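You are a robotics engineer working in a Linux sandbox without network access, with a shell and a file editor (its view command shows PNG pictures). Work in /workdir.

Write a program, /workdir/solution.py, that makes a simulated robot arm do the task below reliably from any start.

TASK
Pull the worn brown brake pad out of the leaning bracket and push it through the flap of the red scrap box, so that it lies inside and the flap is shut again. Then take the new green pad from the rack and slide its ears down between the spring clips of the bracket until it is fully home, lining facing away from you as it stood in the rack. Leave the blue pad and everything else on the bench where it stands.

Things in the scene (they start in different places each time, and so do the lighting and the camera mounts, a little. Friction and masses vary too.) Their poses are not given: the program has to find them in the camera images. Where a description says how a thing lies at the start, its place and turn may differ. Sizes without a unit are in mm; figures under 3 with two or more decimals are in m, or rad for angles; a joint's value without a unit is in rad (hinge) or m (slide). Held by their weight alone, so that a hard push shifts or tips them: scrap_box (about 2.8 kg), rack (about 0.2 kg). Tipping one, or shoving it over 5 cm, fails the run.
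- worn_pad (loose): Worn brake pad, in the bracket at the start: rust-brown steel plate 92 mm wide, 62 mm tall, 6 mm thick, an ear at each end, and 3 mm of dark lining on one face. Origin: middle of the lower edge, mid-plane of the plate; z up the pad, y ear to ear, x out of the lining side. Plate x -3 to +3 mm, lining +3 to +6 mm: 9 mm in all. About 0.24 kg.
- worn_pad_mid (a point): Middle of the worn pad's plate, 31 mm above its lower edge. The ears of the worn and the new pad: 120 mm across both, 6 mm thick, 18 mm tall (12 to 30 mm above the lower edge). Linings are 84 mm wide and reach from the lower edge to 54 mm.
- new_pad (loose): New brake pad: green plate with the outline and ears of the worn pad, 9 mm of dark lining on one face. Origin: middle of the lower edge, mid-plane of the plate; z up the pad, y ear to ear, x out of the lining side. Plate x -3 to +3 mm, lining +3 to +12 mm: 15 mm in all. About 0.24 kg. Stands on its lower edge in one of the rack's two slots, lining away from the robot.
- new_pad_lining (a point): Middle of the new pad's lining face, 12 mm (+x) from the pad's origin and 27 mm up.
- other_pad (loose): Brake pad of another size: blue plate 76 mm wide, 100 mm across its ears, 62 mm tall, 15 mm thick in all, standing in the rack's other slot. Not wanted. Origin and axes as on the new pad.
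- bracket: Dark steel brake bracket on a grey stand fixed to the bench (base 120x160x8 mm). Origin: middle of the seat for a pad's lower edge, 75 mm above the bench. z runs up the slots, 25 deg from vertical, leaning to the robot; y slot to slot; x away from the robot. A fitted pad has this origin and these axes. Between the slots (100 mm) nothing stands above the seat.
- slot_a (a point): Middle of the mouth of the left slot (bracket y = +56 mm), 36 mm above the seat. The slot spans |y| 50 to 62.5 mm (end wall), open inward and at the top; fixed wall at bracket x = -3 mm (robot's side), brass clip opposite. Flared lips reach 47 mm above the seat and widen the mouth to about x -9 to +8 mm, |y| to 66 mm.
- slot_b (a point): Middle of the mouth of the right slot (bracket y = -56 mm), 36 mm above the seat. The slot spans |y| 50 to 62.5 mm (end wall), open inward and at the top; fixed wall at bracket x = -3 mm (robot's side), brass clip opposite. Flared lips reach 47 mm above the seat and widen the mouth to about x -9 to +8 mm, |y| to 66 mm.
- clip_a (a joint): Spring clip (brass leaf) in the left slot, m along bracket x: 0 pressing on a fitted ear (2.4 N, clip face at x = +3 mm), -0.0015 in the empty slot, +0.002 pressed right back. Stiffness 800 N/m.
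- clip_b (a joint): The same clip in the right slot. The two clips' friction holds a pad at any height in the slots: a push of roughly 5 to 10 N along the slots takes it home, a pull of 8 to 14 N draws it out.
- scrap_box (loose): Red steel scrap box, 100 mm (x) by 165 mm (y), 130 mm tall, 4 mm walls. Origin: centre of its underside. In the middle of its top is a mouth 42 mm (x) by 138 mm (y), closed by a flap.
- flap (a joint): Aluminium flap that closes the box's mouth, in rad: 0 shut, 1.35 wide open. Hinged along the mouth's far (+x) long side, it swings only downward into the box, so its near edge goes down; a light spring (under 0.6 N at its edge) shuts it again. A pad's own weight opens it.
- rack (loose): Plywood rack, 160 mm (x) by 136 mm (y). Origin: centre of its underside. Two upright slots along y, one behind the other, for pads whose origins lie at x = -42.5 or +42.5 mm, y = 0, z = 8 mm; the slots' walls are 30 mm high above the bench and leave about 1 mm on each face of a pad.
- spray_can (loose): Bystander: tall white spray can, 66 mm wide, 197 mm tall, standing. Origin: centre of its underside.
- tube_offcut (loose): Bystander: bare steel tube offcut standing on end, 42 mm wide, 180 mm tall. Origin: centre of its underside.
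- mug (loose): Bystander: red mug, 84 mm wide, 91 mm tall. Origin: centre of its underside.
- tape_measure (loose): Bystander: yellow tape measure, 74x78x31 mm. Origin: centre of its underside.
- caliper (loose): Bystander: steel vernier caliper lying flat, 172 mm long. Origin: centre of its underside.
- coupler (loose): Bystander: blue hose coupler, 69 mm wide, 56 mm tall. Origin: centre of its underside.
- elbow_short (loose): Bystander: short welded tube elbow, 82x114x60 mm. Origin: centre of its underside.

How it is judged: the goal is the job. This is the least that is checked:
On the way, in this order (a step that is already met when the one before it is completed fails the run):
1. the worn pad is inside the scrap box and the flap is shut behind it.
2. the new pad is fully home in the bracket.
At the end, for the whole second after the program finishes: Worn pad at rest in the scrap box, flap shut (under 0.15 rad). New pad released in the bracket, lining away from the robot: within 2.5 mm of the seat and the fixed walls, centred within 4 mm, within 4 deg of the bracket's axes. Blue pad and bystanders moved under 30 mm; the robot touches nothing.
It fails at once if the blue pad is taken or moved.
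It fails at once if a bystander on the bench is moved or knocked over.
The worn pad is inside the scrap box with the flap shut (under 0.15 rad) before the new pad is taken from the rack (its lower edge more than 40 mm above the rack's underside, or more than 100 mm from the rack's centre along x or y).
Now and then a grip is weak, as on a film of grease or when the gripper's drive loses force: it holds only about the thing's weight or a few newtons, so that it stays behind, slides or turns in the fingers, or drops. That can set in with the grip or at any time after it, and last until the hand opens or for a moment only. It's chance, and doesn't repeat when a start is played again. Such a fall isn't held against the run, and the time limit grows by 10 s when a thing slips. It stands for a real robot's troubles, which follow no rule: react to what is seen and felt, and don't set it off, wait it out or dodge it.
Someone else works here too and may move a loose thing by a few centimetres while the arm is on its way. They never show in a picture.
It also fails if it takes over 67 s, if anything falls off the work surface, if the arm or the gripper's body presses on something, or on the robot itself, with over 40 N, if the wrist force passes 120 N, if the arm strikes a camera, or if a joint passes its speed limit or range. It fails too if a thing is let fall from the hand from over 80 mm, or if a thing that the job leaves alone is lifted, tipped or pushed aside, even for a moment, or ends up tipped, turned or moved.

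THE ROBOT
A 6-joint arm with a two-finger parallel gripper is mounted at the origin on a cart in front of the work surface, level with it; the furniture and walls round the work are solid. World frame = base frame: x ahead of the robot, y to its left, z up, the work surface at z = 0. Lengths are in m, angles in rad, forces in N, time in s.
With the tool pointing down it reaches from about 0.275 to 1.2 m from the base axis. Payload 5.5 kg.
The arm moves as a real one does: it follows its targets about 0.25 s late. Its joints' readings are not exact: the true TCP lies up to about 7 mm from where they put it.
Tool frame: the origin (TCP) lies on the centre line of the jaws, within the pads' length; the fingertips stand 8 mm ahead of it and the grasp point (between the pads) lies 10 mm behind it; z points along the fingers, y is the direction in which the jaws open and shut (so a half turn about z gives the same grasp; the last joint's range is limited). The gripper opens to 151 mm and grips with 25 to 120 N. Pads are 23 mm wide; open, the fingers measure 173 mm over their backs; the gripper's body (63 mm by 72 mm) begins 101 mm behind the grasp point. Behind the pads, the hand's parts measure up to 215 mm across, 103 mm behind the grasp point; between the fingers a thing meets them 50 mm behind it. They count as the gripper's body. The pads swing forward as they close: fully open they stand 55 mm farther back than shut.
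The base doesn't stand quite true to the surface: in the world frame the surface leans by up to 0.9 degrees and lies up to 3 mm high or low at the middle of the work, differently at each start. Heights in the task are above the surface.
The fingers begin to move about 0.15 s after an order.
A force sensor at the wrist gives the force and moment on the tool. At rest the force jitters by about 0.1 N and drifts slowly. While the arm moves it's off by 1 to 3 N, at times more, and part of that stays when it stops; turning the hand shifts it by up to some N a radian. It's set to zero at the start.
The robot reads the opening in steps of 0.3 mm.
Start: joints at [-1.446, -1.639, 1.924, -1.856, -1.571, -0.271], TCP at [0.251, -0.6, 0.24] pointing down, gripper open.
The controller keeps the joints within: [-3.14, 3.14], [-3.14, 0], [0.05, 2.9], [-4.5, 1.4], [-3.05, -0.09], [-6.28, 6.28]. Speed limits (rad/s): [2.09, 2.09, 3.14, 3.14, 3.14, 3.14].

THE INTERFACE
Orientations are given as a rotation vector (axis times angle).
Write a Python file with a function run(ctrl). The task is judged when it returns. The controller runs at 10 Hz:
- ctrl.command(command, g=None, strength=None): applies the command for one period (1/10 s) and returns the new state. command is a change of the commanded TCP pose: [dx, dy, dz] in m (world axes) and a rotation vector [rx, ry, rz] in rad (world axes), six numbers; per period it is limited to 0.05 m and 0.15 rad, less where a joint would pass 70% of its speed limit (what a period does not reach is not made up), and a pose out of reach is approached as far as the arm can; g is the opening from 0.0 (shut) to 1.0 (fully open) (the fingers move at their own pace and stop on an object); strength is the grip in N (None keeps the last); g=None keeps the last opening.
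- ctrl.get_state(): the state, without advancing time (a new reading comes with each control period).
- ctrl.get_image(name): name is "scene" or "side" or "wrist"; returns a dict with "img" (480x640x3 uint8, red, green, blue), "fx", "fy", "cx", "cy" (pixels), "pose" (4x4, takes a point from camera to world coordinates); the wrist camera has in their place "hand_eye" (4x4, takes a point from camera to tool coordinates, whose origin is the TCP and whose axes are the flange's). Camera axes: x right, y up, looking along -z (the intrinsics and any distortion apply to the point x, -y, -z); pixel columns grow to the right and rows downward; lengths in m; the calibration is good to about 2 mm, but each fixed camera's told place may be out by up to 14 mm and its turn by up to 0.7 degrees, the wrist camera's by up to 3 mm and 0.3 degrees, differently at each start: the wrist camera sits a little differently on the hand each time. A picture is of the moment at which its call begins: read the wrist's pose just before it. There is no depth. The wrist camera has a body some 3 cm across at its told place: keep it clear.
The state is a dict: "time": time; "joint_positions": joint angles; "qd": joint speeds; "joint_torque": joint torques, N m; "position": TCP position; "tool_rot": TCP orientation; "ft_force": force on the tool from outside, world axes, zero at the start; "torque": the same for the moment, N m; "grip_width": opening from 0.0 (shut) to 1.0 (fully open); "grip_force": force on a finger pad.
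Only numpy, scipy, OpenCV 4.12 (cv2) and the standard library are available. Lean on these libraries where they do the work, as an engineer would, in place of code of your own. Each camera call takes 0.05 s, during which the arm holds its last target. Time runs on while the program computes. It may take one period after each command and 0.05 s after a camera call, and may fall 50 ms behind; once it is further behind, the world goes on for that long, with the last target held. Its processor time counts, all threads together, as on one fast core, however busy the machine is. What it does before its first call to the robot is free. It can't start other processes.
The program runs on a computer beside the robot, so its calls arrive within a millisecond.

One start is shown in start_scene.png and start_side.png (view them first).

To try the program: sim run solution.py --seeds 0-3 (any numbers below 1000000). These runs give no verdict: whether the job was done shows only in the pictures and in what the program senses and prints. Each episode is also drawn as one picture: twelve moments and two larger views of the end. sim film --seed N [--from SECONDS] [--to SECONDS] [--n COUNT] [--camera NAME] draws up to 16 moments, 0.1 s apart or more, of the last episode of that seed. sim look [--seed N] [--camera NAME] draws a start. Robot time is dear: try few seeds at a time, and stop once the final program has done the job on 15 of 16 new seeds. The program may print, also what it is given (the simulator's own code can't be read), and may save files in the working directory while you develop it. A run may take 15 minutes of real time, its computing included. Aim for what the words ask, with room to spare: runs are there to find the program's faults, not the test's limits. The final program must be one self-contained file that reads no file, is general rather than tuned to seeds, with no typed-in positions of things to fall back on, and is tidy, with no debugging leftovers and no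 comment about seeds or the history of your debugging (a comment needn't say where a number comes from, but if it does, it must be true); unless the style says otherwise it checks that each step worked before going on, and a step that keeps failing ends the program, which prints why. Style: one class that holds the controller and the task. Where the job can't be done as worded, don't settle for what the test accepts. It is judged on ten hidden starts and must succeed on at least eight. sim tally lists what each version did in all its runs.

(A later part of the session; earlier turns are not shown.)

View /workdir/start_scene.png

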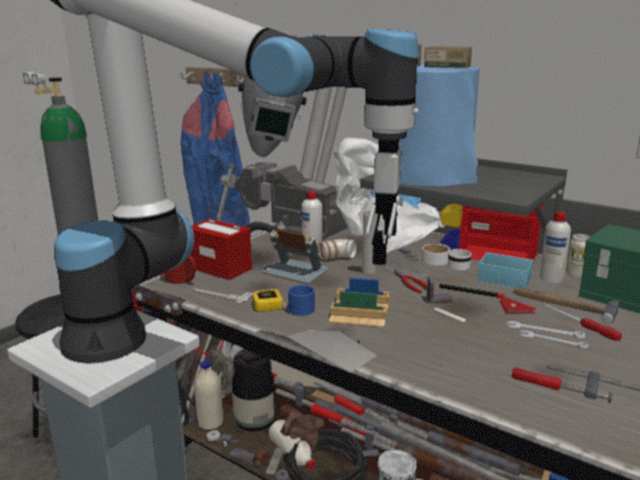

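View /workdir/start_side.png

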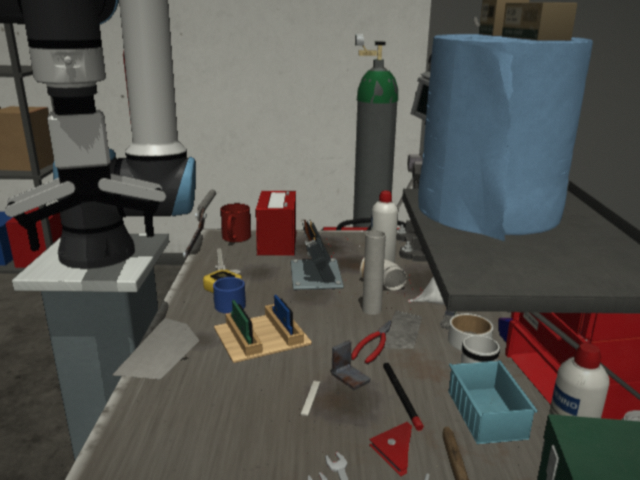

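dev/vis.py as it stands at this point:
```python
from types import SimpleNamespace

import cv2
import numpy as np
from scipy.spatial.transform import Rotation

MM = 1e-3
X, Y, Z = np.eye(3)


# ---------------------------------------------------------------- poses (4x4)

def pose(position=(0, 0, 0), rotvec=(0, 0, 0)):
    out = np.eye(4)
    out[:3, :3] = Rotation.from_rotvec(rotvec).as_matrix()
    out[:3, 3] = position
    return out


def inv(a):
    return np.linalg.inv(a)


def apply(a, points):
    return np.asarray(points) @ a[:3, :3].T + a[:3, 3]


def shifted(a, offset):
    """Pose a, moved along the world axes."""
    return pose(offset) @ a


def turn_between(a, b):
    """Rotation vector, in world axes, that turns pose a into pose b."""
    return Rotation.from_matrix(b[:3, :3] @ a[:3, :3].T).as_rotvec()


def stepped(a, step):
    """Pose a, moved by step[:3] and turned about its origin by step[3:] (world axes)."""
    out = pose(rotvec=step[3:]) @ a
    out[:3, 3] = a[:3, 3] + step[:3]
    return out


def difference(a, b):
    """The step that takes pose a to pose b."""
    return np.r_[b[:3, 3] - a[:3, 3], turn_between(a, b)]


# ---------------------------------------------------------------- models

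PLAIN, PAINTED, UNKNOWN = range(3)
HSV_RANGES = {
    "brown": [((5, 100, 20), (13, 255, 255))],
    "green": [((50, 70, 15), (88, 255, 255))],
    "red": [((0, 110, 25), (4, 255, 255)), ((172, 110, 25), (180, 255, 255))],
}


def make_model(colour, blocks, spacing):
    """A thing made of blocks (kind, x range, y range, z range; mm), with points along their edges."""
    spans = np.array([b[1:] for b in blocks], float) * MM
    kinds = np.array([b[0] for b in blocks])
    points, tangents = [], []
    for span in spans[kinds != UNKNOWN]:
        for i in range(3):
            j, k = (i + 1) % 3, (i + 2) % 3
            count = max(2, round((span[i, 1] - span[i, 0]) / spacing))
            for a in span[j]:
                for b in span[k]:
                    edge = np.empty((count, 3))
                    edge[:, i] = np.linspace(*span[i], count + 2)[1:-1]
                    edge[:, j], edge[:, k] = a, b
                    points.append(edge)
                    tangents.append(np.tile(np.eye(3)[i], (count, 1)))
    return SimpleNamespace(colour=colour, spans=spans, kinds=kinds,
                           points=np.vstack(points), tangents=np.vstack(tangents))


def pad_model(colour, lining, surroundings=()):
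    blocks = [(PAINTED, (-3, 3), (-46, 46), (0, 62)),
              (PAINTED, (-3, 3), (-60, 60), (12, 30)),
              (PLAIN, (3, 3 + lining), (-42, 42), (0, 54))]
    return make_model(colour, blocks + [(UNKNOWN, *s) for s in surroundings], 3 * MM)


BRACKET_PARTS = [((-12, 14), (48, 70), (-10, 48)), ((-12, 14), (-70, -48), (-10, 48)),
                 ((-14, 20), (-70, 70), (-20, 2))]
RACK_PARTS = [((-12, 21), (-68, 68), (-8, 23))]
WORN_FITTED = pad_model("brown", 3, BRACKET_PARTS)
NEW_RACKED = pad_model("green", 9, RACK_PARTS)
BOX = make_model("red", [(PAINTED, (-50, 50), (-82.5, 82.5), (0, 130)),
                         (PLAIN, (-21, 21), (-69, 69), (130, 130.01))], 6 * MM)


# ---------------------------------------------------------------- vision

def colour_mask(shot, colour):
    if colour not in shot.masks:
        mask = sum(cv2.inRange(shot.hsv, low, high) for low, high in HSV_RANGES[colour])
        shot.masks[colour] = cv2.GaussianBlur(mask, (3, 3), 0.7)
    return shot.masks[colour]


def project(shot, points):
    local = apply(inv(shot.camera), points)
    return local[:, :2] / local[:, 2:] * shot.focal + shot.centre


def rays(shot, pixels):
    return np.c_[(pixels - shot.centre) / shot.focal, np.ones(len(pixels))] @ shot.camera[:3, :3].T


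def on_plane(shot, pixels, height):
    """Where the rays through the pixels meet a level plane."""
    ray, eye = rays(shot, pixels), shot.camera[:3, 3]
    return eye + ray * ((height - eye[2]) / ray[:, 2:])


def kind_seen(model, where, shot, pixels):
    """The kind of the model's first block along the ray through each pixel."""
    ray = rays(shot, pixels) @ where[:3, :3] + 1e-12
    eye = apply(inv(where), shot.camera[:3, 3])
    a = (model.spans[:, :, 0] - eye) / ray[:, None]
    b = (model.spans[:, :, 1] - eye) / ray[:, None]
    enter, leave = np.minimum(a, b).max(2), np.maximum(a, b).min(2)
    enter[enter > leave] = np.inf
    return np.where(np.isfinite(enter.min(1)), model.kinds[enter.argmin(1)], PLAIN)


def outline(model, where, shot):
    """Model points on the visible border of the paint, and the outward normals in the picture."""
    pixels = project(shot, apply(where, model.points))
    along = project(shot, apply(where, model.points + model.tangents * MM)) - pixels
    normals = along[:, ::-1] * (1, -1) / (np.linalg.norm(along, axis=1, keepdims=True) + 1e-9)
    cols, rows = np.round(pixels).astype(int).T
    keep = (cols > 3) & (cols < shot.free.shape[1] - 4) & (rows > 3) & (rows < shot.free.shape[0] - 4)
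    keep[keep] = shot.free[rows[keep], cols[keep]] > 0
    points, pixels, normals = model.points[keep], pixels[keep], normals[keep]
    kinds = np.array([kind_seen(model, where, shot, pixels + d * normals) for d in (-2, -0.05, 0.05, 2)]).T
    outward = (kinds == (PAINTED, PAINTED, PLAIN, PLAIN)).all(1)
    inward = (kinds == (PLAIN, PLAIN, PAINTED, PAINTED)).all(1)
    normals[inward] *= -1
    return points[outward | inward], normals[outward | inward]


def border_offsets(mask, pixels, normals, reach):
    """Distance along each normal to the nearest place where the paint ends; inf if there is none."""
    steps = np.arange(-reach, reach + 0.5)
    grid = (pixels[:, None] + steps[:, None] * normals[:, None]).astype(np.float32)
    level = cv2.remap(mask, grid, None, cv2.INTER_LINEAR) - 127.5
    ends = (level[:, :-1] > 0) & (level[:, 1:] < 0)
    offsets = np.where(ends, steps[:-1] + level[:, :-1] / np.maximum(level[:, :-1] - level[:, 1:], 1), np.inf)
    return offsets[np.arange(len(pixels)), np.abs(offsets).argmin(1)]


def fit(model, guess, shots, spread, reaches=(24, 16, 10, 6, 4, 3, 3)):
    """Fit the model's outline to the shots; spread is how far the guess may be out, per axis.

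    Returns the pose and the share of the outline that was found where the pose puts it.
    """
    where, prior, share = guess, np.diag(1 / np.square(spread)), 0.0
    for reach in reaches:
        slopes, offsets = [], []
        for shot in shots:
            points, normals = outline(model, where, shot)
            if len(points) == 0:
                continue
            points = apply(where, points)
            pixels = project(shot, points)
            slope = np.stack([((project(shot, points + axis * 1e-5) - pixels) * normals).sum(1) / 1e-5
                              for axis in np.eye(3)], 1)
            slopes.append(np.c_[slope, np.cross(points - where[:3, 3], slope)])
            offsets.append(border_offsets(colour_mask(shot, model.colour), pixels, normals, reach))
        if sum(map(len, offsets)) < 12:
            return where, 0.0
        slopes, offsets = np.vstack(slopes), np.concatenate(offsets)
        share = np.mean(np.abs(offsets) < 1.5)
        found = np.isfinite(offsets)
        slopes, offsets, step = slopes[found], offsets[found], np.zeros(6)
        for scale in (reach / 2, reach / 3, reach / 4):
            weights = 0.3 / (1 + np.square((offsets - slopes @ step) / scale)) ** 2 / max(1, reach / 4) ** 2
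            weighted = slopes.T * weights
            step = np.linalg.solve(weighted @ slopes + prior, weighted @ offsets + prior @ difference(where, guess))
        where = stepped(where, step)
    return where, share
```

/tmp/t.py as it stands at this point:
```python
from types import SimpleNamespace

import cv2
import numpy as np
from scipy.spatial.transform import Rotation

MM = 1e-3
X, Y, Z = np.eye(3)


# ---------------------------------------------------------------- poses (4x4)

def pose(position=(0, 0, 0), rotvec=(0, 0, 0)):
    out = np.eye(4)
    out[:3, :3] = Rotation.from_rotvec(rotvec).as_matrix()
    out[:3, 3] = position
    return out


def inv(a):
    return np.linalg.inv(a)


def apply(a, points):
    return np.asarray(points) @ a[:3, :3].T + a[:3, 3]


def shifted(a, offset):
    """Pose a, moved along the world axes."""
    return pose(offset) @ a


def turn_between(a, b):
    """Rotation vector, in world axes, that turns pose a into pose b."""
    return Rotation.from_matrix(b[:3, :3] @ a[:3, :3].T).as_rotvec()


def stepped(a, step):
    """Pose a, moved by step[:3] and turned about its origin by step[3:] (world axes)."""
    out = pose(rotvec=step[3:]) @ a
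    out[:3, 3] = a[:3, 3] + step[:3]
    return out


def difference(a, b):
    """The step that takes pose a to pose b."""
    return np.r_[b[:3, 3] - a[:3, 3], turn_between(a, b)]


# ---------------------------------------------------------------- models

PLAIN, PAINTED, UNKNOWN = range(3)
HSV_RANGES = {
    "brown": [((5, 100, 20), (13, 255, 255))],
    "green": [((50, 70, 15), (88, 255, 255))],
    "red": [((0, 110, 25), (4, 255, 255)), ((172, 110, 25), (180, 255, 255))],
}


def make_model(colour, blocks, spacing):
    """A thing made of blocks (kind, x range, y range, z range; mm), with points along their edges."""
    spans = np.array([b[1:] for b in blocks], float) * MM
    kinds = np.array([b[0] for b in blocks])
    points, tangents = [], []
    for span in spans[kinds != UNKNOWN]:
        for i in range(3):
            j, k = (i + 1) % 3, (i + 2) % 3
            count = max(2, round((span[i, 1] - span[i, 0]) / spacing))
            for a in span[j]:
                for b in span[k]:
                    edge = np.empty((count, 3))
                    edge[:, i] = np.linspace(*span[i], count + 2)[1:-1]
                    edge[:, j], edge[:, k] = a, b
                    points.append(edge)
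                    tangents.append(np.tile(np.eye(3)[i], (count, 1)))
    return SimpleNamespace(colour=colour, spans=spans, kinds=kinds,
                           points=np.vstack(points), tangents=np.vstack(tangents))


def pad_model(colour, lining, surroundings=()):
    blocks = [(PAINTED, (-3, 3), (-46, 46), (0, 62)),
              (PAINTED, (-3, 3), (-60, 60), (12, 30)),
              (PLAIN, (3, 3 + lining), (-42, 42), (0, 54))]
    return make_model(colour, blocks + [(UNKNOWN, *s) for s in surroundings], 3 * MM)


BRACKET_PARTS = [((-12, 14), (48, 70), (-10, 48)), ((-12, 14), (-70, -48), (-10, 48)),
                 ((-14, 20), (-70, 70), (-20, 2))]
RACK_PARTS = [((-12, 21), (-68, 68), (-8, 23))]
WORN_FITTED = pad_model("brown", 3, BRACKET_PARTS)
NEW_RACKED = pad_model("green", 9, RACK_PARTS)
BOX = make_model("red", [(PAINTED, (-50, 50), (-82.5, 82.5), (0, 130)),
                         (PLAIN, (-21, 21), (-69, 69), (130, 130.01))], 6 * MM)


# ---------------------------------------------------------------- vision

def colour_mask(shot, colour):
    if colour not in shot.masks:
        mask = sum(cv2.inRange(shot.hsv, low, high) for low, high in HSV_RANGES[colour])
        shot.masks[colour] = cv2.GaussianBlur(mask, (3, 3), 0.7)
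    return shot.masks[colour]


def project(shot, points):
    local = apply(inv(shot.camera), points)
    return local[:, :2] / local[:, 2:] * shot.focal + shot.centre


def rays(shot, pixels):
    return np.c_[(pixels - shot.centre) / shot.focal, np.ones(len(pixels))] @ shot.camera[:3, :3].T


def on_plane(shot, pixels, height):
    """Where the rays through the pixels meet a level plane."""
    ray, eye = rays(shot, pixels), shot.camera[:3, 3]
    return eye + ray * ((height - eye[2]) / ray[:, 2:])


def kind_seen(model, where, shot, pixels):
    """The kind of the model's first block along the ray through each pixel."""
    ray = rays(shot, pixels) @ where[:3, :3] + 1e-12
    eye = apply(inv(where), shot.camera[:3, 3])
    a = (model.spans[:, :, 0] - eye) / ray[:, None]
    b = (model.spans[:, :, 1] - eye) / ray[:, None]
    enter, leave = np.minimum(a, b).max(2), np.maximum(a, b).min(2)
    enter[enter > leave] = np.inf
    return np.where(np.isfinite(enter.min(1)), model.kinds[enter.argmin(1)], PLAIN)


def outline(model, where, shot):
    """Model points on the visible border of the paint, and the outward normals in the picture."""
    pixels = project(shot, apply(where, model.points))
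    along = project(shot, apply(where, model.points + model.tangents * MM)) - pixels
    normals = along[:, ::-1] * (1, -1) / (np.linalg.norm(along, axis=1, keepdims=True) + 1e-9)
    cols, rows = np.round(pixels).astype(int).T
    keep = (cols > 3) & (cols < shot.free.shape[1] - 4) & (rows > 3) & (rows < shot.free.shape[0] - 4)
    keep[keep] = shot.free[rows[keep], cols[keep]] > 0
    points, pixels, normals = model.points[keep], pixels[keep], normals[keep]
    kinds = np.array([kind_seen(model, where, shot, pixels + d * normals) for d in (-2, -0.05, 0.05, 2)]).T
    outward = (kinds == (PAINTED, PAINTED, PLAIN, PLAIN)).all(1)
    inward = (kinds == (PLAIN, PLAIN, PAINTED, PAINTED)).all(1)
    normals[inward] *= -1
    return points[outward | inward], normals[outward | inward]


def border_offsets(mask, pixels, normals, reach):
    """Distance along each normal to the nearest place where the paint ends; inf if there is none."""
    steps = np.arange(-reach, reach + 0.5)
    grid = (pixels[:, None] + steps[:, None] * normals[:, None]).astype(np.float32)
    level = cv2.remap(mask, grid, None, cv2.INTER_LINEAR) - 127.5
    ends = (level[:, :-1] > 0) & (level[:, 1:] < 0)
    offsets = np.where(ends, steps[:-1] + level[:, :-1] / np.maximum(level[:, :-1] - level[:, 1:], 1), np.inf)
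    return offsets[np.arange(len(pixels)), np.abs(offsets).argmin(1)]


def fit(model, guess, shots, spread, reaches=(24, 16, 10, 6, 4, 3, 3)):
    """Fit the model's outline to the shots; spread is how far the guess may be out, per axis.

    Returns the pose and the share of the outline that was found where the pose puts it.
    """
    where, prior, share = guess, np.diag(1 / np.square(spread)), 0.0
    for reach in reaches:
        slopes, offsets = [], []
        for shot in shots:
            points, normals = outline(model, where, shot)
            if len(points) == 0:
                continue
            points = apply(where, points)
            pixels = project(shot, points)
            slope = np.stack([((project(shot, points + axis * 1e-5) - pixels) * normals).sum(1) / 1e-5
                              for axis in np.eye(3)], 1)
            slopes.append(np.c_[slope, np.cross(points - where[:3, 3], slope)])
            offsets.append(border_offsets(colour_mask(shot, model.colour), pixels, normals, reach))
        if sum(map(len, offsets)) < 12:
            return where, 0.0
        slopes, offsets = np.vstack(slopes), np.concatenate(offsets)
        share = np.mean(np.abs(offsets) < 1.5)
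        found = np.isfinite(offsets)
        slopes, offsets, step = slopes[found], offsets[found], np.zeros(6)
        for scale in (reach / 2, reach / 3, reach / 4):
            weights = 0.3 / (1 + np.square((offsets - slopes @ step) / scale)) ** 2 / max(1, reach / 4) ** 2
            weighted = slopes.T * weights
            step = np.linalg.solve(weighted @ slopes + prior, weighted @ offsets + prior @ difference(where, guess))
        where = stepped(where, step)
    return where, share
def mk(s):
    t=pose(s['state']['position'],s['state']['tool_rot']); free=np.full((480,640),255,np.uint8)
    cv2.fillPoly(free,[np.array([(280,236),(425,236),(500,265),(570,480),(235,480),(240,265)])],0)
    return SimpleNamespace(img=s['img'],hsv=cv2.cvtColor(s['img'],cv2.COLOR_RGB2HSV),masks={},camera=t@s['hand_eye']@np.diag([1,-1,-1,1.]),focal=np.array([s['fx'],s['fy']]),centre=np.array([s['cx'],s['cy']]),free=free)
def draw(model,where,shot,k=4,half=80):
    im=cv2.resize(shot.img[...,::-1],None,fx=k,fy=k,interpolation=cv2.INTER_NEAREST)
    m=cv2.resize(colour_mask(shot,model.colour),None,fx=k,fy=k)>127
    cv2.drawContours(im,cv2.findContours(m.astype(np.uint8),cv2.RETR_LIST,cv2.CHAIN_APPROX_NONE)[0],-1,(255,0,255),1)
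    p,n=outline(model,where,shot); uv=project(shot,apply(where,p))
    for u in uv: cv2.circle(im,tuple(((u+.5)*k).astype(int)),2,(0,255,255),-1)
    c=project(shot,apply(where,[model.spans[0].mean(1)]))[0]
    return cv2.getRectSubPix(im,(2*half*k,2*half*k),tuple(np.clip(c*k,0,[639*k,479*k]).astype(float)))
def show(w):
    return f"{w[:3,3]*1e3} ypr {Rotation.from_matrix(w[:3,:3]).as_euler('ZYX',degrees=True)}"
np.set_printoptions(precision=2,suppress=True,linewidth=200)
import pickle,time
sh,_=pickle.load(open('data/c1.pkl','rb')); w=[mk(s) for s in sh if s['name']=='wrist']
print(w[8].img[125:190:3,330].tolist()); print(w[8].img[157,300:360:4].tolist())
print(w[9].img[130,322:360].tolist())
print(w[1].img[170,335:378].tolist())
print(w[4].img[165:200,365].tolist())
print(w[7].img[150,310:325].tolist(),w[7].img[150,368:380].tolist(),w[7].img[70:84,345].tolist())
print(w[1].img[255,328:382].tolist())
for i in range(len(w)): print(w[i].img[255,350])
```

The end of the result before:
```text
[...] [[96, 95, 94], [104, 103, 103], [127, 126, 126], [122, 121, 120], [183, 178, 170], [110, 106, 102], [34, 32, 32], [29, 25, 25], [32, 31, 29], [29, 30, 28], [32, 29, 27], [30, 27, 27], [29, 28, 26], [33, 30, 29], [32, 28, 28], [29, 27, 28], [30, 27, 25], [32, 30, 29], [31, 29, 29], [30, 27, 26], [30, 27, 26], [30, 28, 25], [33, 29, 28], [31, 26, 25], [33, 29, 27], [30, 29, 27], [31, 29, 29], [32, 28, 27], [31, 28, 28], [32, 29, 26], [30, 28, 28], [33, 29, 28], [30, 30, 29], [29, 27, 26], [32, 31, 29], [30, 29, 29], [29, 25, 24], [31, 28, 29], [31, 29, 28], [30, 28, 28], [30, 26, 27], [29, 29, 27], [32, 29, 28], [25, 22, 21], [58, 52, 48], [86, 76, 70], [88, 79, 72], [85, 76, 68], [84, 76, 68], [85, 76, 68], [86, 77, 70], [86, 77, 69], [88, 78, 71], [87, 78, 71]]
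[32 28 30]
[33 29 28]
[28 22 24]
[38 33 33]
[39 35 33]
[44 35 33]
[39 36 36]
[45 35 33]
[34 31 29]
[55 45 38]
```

```bash
cd /workdir; python3 - <<'E'
s=open('dev/vis.py').read()
a=s.index('HSV_RANGES = {'); b=s.index('def make_model')
s=s[:a]+'\n\n'+s[b:]
a=s.index('def colour_mask'); b=s.index('def project')
s=s[:a]+'''def colour_mask(shot, colour):
    """Where the picture shows a paint (0 to 255). The rules hold in shadow and under glare."""
    if colour not in shot.masks:
        r, g, b = cv2.split(cv2.GaussianBlur(shot.img.astype(np.float32), (3, 3), 0.5))
        if colour == "green":
            mask = (g > r + 2) & (g > b + 3) & (2 * g - r - b > 0.22 * g + 2)
        elif colour == "brown":
            mask = (r - g > 0.2 * r + 2) & (g - b > 0.14 * (r - b)) & (g - b < 0.45 * (r - b))
        else:
            mask = (r - g > 0.38 * r + 3) & (np.abs(g - b) < 0.14 * (r - b))
        shot.masks[colour] = mask.astype(np.uint8) * 255
    return shot.masks[colour]


'''+s[b:]
a=s.index('def kind_seen'); b=s.index('def outline')
s=s[:a]+'''def kind_seen(model, where, shot, pixels, depths):
    """The kind of the first block along each pixel's ray; unknown ones count only up to the given depths."""
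    ray = rays(shot, pixels) @ where[:3, :3] + 1e-12
    eye = apply(inv(where), shot.camera[:3, 3])
    a = (model.spans[:, :, 0] - eye) / ray[:, None]
    b = (model.spans[:, :, 1] - eye) / ray[:, None]
    enter, leave = np.minimum(a, b).max(2), np.maximum(a, b).min(2)
    enter[(enter > leave) | ((model.kinds == UNKNOWN) & (enter > depths[:, None]))] = np.inf
    return np.where(np.isfinite(enter.min(1)), model.kinds[enter.argmin(1)], PLAIN)


'''+s[b:]
s=s.replace('''    kinds = np.array([kind_seen(model, where, shot, pixels + d * normals) for d in (-2, -0.05, 0.05, 2)]).T
''','''    depths = apply(inv(shot.camera) @ where, points)[:, 2] + 2 * MM
    kinds = np.array([kind_seen(model, where, shot, pixels + d * normals, depths)
                      for d in (-2.5, -0.02, 0.02, 2.5)]).T
''')
a=s.index('def border_offsets'); b=s.index('def fit(')
s=s[:a]+'''def profiles(img, pixels, normals, steps):
    grid = (pixels[:, None] + steps[:, None] * normals[:, None]).astype(np.float32)
    return cv2.remap(img, grid, None, cv2.INTER_LINEAR).astype(float)


def border_offsets(shot, colour, pixels, normals, reach):
    """Distance along each normal to the nearest place where the paint ends; inf if there is none."""
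    steps = np.arange(-reach, reach + 0.5)
    paint = profiles(colour_mask(shot, colour), pixels, normals, steps) > 127
    ends = np.where(paint[:, :-1] & ~paint[:, 1:], steps[:-1] + 0.5, np.inf)
    rough = ends[np.arange(len(pixels)), np.abs(ends).argmin(1)]
    # Within a pixel, the border lies where the inner and the outer colour are mixed evenly.
    colours = profiles(shot.img, pixels + np.clip(rough, -reach, reach)[:, None] * normals, normals,
                       np.arange(-1.75, 2, 0.5))
    change = colours[:, :1] - colours[:, -1:]
    inner = ((colours - colours[:, -1:]) * change).sum(2) / (np.square(change).sum(2) + 1e-6)
    return rough + 0.5 * np.clip(inner, 0, 1).sum(1) - 2


'''+s[b:]
s=s.replace("border_offsets(colour_mask(shot, model.colour), pixels","border_offsets(shot, model.colour, pixels")
s=s.replace("(PLAIN, (-21, 21), (-69, 69), (130, 130.01))","(UNKNOWN, (-21, 21), (-69, 69), (129, 130.01))")
open('dev/vis.py','w').write(s)
E
cat dev/vis.py dev/dbg.py > /tmp/t.py; cat >> /tmp/t.py <<'E'
import pickle,time
sh,_=pickle.load(open('data/c1.pkl','rb')); w=[mk(s) for s in sh if s['name']=='wrist']
sp=np.array([.03,.03,.008,.01,.01,.3]); ims=[]
g=pose([.5,-.435,.075],Z*-0.1)@pose(rotvec=-Y*np.radians(25))
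for i in range(7):
    t=time.process_time(); p,sc=fit(WORN_FITTED,g,[w[i]],sp); print(i,show(p),sc,time.process_time()-t); ims.append(draw(WORN_FITTED,p,w[i],3))
for ii in ([0,1],[1,2],[1,3],[2,3],range(7)):
    p,sc=fit(WORN_FITTED,g,[w[i] for i in ii],sp); print(ii,show(p),sc)
g=pose([.705,.03,.008],Z*0.25)
for i in (7,8,9):
    p,sc=fit(NEW_RACKED,g,[w[i]],sp); print(i,show(p),sc); ims.append(draw(NEW_RACKED,p,w[i],3))
p,sc=fit(BOX,pose([.485,-.11,0],Z*.17),[w[7]],sp); print(show(p),sc); ims.append(draw(BOX,p,w[7],2,120))
print(apply(inv(p),on_plane(w[7],np.array([[319.7,150],[372,150],[345,78.5]]),p[2,3]+.128))*1e3)
ims.append(ims[0]*0)
cv2.imwrite('/tmp/m.png',np.vstack([np.hstack(ims[i:i+4]) for i in (0,4,8)]))
E
python3 /tmp/t.py
```

View /tmp/m.png

```text
0 [ 502.22 -434.56   74.84] ypr [ -7.63 -25.     0.01] 0.9166666666666666 0.07703261900000002
1 [ 500.6  -436.11   67.7 ] ypr [ -7.77 -24.99  -0.06] 0.8787878787878788 0.022429558000000016
2 [ 493.76 -434.83   68.11] ypr [ -8.14 -24.97  -0.05] 0.8703703703703703 0.023562828999999952
3 [ 504.97 -438.08   72.38] ypr [ -7.55 -24.93   0.  ] 0.9886363636363636 0.02374380899999995
4 [ 503.87 -441.66   67.74] ypr [ -7.49 -24.99  -0.01] 0.9523809523809523 0.024799900000000097
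5 [ 502.68 -442.68   79.  ] ypr [ -7.27 -24.99  -0.  ] 1.0 0.02359032899999991
6 [ 496.18 -440.69   65.98] ypr [ -7.89 -24.99  -0.09] 0.8715596330275229 0.02483541899999997
[0, 1] [ 501.68 -436.87   78.89] ypr [ -7.82 -24.97  -0.02] 0.8549618320610687
[1, 2] [ 501.82 -436.85   80.72] ypr [ -7.93 -24.95  -0.08] 0.7389162561576355
[1, 3] [ 501.64 -436.95   79.9 ] ypr [ -7.92 -24.82   0.02] 0.8804347826086957
[2, 3] [ 501.38 -438.56   80.56] ypr [ -7.66 -24.83  -0.29] 0.7918781725888325
range(0, 7) [ 501.1  -440.22   80.49] ypr [ -7.52 -24.78  -0.47] 0.7622377622377622
7 [706.32  32.53   7.52] ypr [14.88  0.07 -0.01] 0.9838709677419355
8 [705.83  27.36   9.41] ypr [15.23  0.04  0.02] 1.0
9 [703.45  30.99   8.86] ypr [15.    0.11  0.02] 0.8791208791208791
[ 483.81 -109.64    4.75] ypr [11.47  0.01 -0.01] 1.0
[[ 20.02 -18.42 128.  ]
 [-18.85 -17.37 127.99]
 [  0.9  -67.02 127.99]]
```

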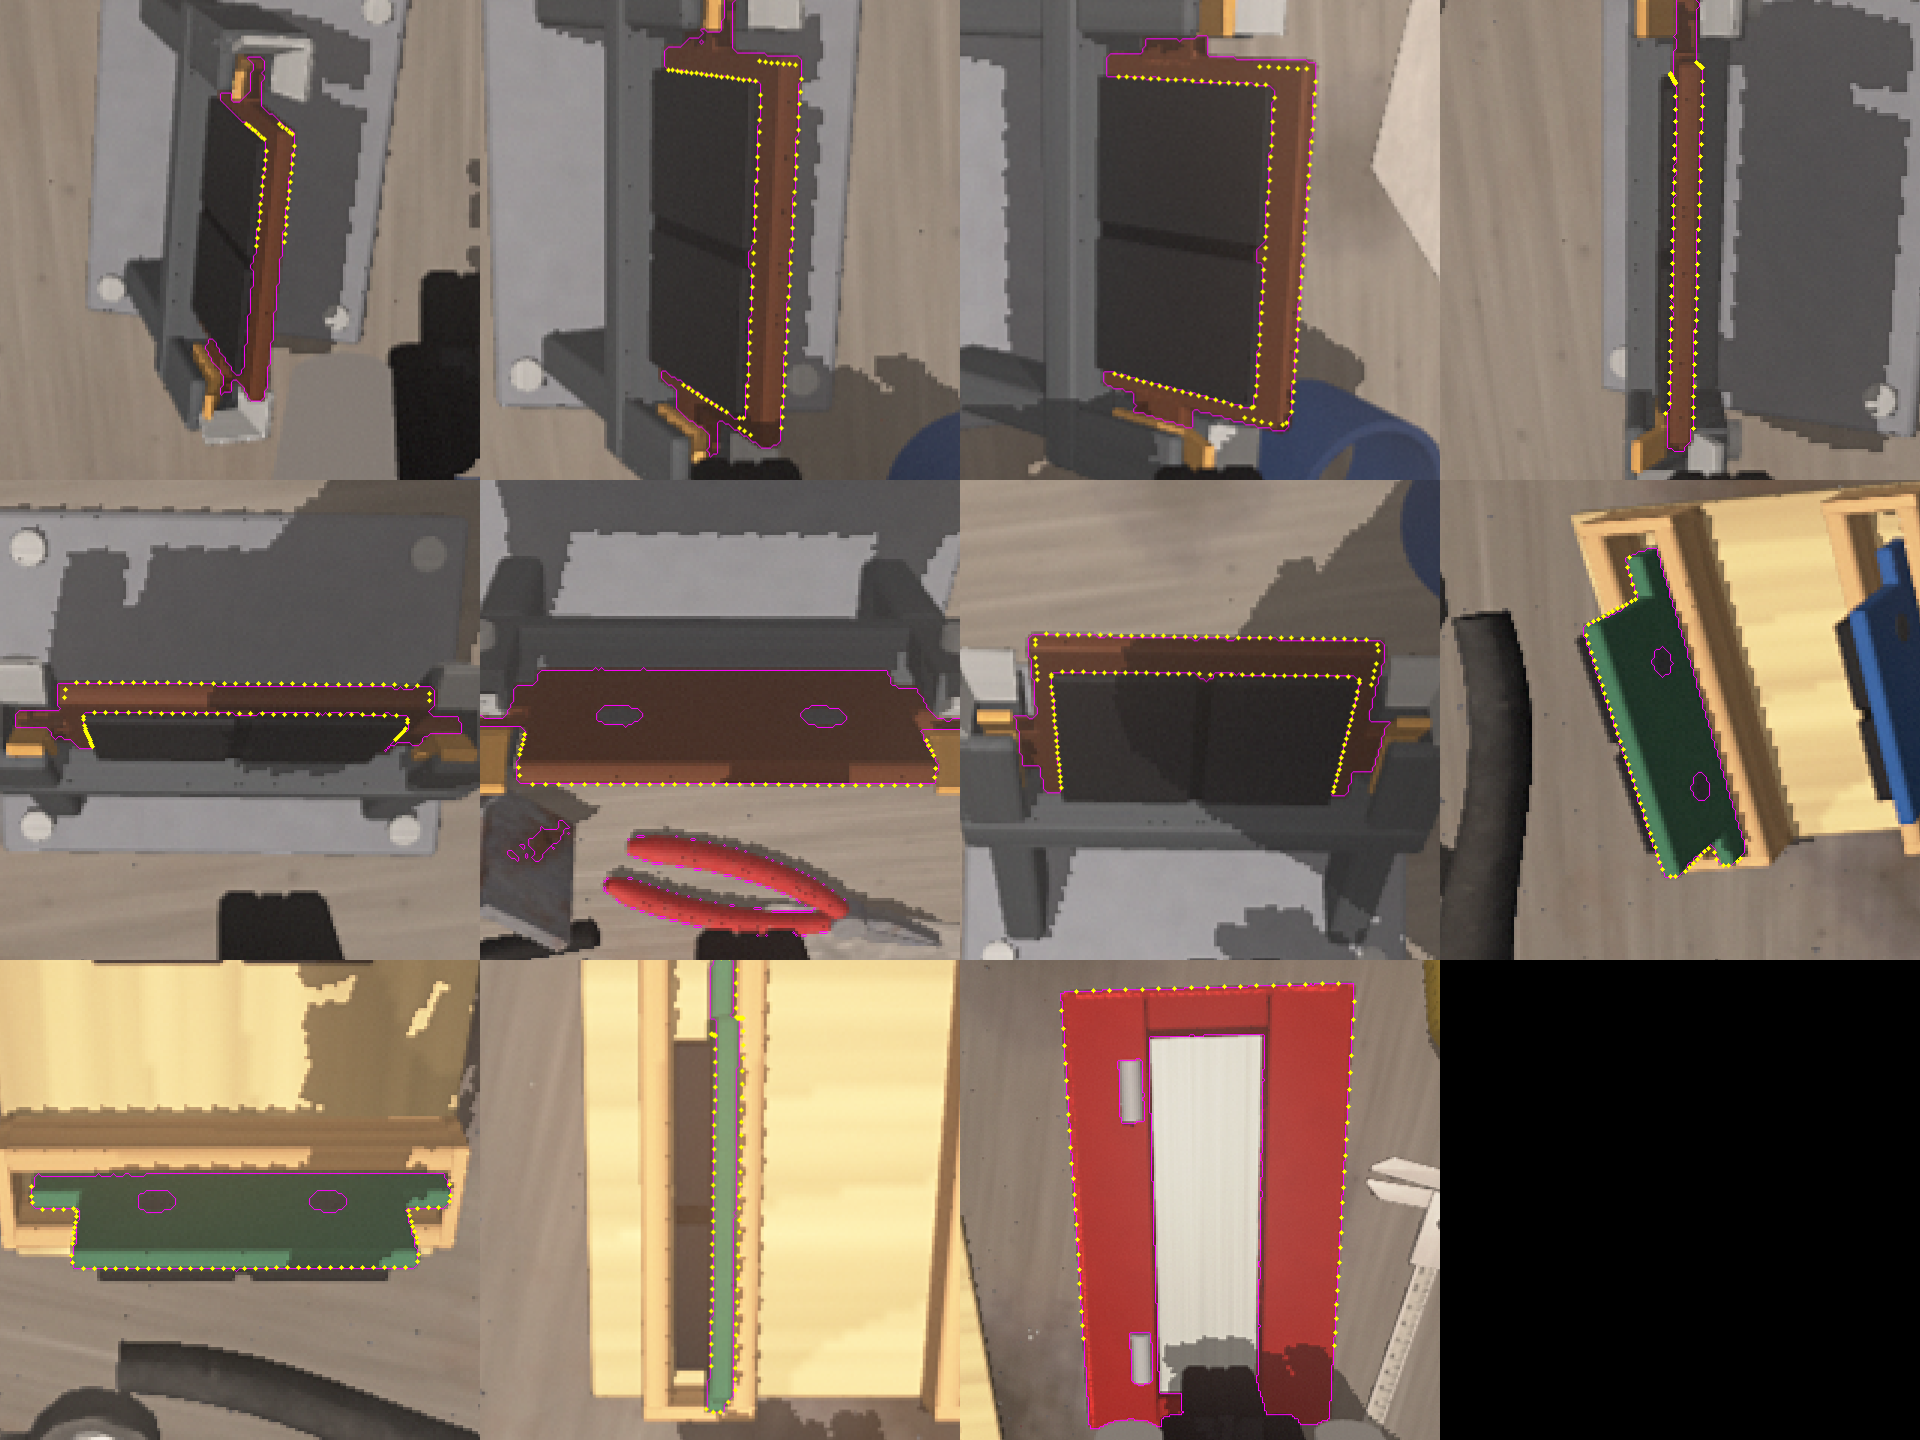

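```bash
cd /workdir; cat dev/vis.py dev/dbg.py > /tmp/t.py; cat >> /tmp/t.py <<'E'
import pickle,time
sh,_=pickle.load(open('data/c1.pkl','rb')); w=[mk(s) for s in sh if s['name']=='wrist']
sp=np.array([.03,.03,.008,.01,.01,.3]); ims=[]
g=pose([.5,-.437,.08],Z*-0.13)@pose(rotvec=-Y*np.radians(25))
for hw,top,kind in ((42,54,UNKNOWN),(41,54,0),(40.5,54,0),(40,54,0),(40.5,53,0)):
    M=make_model('brown',[(PAINTED, (-3, 3), (-46, 46), (0, 62)),(PAINTED, (-3, 3), (-60, 60), (12, 30)),(kind, (3, 6), (-hw, hw), (0, top))]+[(UNKNOWN,*s) for s in BRACKET_PARTS],3*MM)
    print(hw,top)
    for ii in ([1],[2],[3],[4],[6],[1,2,3]):
        p,sc=fit(M,g,[w[i] for i in ii],sp); print(ii,show(p),round(sc,2))
E
python3 /tmp/t.py
```

```text
42 54
[1] [ 501.55 -438.83   79.39] ypr [ -7.84 -25.    -0.01] 1.0
[2] [ 501.16 -438.52   79.99] ypr [ -8.19 -25.    -0.  ] 1.0
[3] [ 502.19 -438.81   80.06] ypr [ -7.65 -24.97  -0.04] 1.0
[4] [ 501.42 -441.85   79.91] ypr [ -7.64 -25.     0.  ] 1.0
[6] [ 500.41 -441.79   78.82] ypr [ -7.95 -25.     0.  ] 1.0
[1, 2, 3] [ 501.76 -438.88   81.03] ypr [ -7.77 -24.97  -0.17] 0.99
41 54
[1] [ 500.99 -437.57   73.6 ] ypr [ -7.74 -24.96  -0.06] 0.97
[2] [ 497.54 -436.73   74.26] ypr [ -8.13 -24.97  -0.05] 0.95
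[3] [ 503.32 -438.2    75.96] ypr [ -7.75 -24.86  -0.03] 0.99
[4] [ 502.46 -441.9    74.08] ypr [ -7.49 -24.95  -0.01] 0.99
[6] [ 498.58 -441.38   73.41] ypr [ -7.9  -24.97  -0.07] 0.99
[1, 2, 3] [ 501.41 -438.22   80.46] ypr [ -7.74 -24.79  -0.07] 0.87
40.5 54
[1] [ 501.23 -438.32   76.86] ypr [ -7.77 -24.96   0.  ] 0.99
[2] [ 499.48 -437.73   77.4 ] ypr [ -8.11 -24.97  -0.03] 0.99
[3] [ 503.52 -438.15   75.22] ypr [ -7.98 -24.8   -0.05] 0.99
[4] [ 501.84 -441.99   77.06] ypr [ -7.5  -24.94  -0.02] 1.0
[6] [ 499.71 -441.68   76.93] ypr [ -7.93 -24.97  -0.06] 0.98
[1, 2, 3] [ 501.2  -438.66   80.34] ypr [ -7.57 -24.66  -0.3 ] 0.99
40 54
[1] [ 501.42 -438.84   79.07] ypr [ -7.85 -24.97  -0.04] 0.99
[2] [ 500.88 -438.44   79.65] ypr [ -8.16 -24.99  -0.02] 0.99
[3] [ 503.49 -438.11   75.17] ypr [ -8.1  -24.79  -0.05] 0.98
[4] [ 501.32 -442.16   79.26] ypr [ -7.51 -24.91  -0.09] 0.96
[6] [ 500.49 -441.91   79.25] ypr [ -7.93 -25.    -0.08] 0.97
[1, 2, 3] [ 501.15 -438.8    80.36] ypr [ -7.77 -24.62  -0.22] 0.99
40.5 53
[1] [ 501.07 -438.23   76.8 ] ypr [ -7.71 -24.94   0.02] 1.0
[2] [ 499.32 -437.63   77.62] ypr [ -7.84 -24.97  -0.04] 0.99
[3] [ 503.43 -438.1    75.37] ypr [ -8.02 -24.79  -0.05] 0.99
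[4] [ 501.71 -442.03   77.17] ypr [ -7.63 -24.91  -0.02] 0.98
[6] [ 499.48 -441.66   76.98] ypr [ -7.97 -24.94  -0.06] 1.0
[1, 2, 3] [ 500.98 -438.53   80.29] ypr [ -7.33 -24.61  -0.28] 0.99
```

```bash
cd /workdir; python3 - <<'E'
s=open('dev/vis.py').read()
s=s.replace("(PLAIN, (3, 3 + lining), (-42, 42), (0, 54))]","(PLAIN, (3, 3 + lining), (-40, 40), (1, 53.5))]")
s=s.replace('''        else:
            mask = (r - g > 0.38 * r + 3) & (np.abs(g - b) < 0.14 * (r - b))
''','''        elif colour == "red":
            mask = (r - g > 0.38 * r + 3) & (np.abs(g - b) < 0.14 * (r - b))
        else:
            mask = r + g + b < 150
''')
s+='''

def hand_mask(shot, opening):
    """The part of the picture that the hand leaves free; the shot's camera is given in the tool frame."""
    free = np.full(shot.img.shape[:2], 255, np.uint8)
    y = opening / 2 / MM
    back = 80 - np.sqrt(80 ** 2 - y ** 2)
    parts = [[(13, y - 1, y + 13, 10 - back), (13, y - 1, y + 13, -28 - back)],
             [(17, y - 1, y + 36, -15 - back), (25, 0, 46, -110)],
             [(36, 0, 50, -88), (36, 0, 50, -150)]]
    for part in parts:
        for side in (-1, 1):
            corners = [(sx * x, side * yy, z) for x, y0, y1, z in part for sx in (-1, 1) for yy in (y0, y1)]
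            pixels = project(shot, np.array(corners) * MM).astype(np.int32)
            cv2.fillConvexPoly(free, cv2.convexHull(pixels), 0)
    return free


def fingertip_model(opening):
    y = opening / 2 / MM
    sides = [(y, y + 11), (-y - 11, -y)]
    return make_model("black", [(PAINTED, (-11.5, 11.5), side, (-30, 8)) for side in sides]
                      + [(UNKNOWN, (-20, 20), (-60, 60), (-60, -14))], 1.5 * MM)
'''
open('dev/vis.py','w').write(s)
E
cat dev/vis.py dev/dbg.py > /tmp/t.py; cat >> /tmp/t.py <<'E'
import pickle,time,glob
ims=[];im2=[]
for f in sorted(glob.glob('data/s_*'))+['data/c1.pkl']:
    sh,_=pickle.load(open(f,'rb')); sh=[s for s in sh if s['name']=='wrist']; w=[mk(s) for s in sh]
    op=sh[0]['state']['grip_width']*.151
    for a,s in zip(w,sh): a.camera=s['hand_eye']@np.diag([1,-1,-1,1.]); a.free[:]=255
    M=fingertip_model(op)
    for ww in (w[:1],w[1:2],w):
        p,sc=fit(M,np.eye(4),ww,np.array([.003,.003,.0005,1e-4,1e-4,1e-4]),(8,6,4,3,3)); print(op,show(p),sc)
    ims.append(draw(M,p,w[0],3,80))
    i=w[0].img.copy(); i[hand_mask(w[0],op)==0,2]=160; im2.append(i[:,80:560,::-1])
    print(sh[0]['hand_eye'][:3].ravel()*1e3,sh[0]['fx'],sh[0]['cx'],sh[0]['cy'])
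cv2.imwrite('/tmp/m.png',np.vstack([np.hstack(ims),np.hstack(im2)]))
E
python3 /tmp/t.py
```

View /tmp/m.png

```text
0.03771495358090186 [0. 0. 0.] ypr [0. 0. 0.] 0.0
0.03771495358090186 [0. 0. 0.] ypr [0. 0. 0.] 0.0
0.03771495358090186 [0. 0. 0.] ypr [0. 0. 0.] 0.0
[   0.11  933.97  357.36   97.52 1000.      0.01   -0.32  -19.44   -0.31  357.36 -933.97 -214.89] 387.20982259363325 322.7455685652783 239.73682746183127
0.03771495358090186 [0. 0. 0.] ypr [0. 0. 0.] 0.0
0.03771495358090186 [0. 0. 0.] ypr [0. 0. 0.] 0.0
0.03771495358090186 [0. 0. 0.] ypr [0. 0. 0.] 0.0
[   0.11  933.97  357.36   97.52 1000.      0.01   -0.32  -19.44   -0.31  357.36 -933.97 -214.89] 387.20982259363325 322.7455685652783 239.73682746183127
0.03771495358090186 [0. 0. 0.] ypr [0. 0. 0.] 0.0
0.03771495358090186 [0. 0. 0.] ypr [0. 0. 0.] 0.0
0.03771495358090186 [0. 0. 0.] ypr [0. 0. 0.] 0.0
[   0.11  933.97  357.36   97.52 1000.      0.01   -0.32  -19.44   -0.31  357.36 -933.97 -214.89] 387.20982259363325 322.7455685652783 239.73682746183127
-0.0 [0. 0. 0.] ypr [0. 0. 0.] 0.0
-0.0 [0. 0. 0.] ypr [0. 0. 0.] 0.0
-0.0 [0. 0. 0.] ypr [0. 0. 0.] 0.0
[   0.11  933.97  357.36   97.52 1000.      0.01   -0.32  -19.44   -0.31  357.36 -933.97 -214.89] 387.20982259363325 322.7455685652783 239.73682746183127
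```

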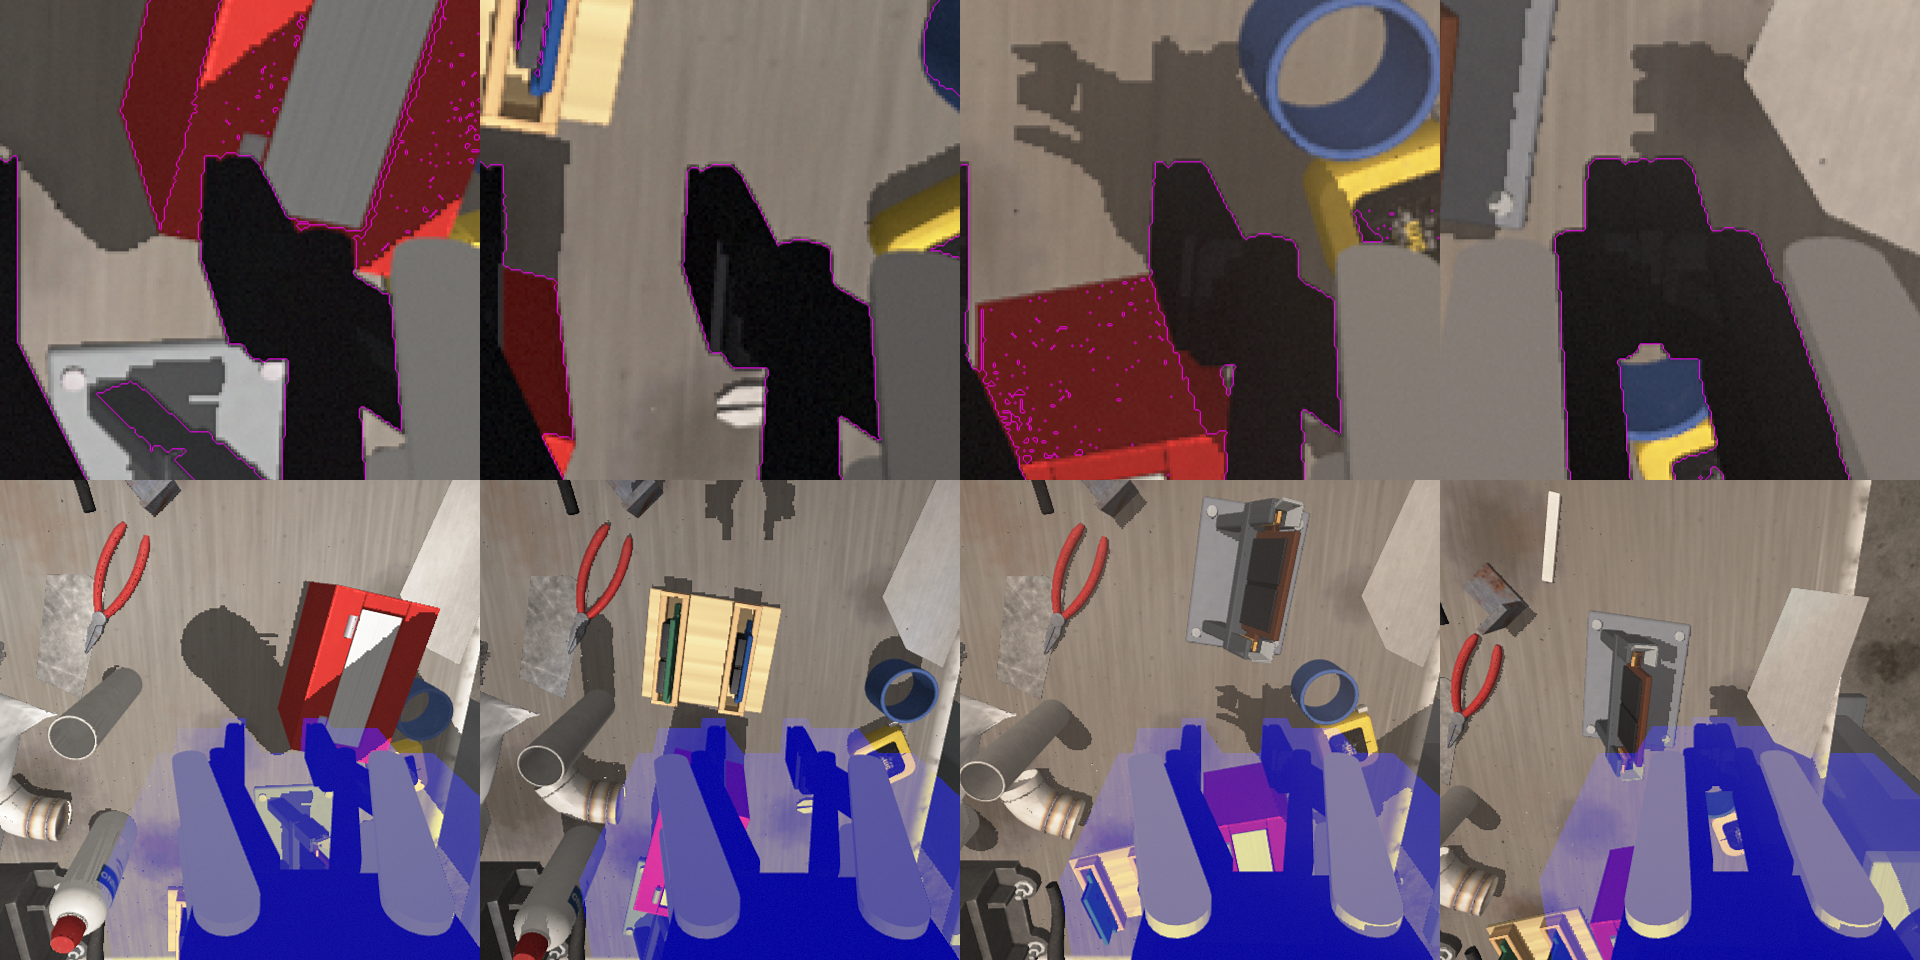

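```bash
cd /workdir; python3 - <<'E'
s=open('dev/vis.py').read()
s=s.replace("mask = r + g + b < 150","mask = np.maximum(np.maximum(r, g), b) < 55")
s=s.replace('''             [(17, y - 1, y + 36, -15 - back), (25, 0, 46, -110)],
             [(36, 0, 50, -88), (36, 0, 50, -150)]]''','''             [(13, y + 3, y + 38, -25 - back), (20, 5, 40, -110)],
             [(22, 0, 40, -108), (22, 0, 40, -160)]]''')
s=s.replace("[(UNKNOWN, (-20, 20), (-60, 60), (-60, -14))]","[(UNKNOWN, (-13, 13), (-60, 60), (-60, -24))]")
open('dev/vis.py','w').write(s)
E
tail -n 14 /tmp/t.py | grep -v "print(sh\[0\]" > /tmp/tail.py; cat dev/vis.py dev/dbg.py /tmp/tail.py > /tmp/t.py; python3 /tmp/t.py
```

View /tmp/m.png

```text
0.03771495358090186 [-1.24  0.27 -0.06] ypr [-0. -0. -0.] 0.9743589743589743
0.03771495358090186 [-1.38  0.23 -0.01] ypr [-0.  0.  0.] 0.5641025641025641
0.03771495358090186 [-1.25  0.26 -0.15] ypr [-0. -0. -0.] 0.8685897435897436
0.03771495358090186 [-3.35  0.92 -0.  ] ypr [ 0.  0. -0.] 1.0
0.03771495358090186 [-3.44  0.95  0.01] ypr [ 0.  0. -0.] 0.9746835443037974
0.03771495358090186 [-3.46  0.95  0.05] ypr [ 0.  0. -0.] 0.990506329113924
0.03771495358090186 [-2.39 -1.76 -0.03] ypr [ 0.  0. -0.] 0.9857142857142858
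0.03771495358090186 [-2.45 -1.76 -0.02] ypr [-0.  0. -0.] 0.9714285714285714
0.03771495358090186 [-2.46 -1.74 -0.11] ypr [-0.  0. -0.] 0.9678571428571429
-0.0 [-1.49 -2.01  0.01] ypr [-0.  0. -0.] 0.95
-0.0 [-1.49 -2.01  0.01] ypr [-0.  0. -0.] 0.975
-0.0 [-1.66 -1.99  0.18] ypr [-0.  0. -0.] 0.89
```

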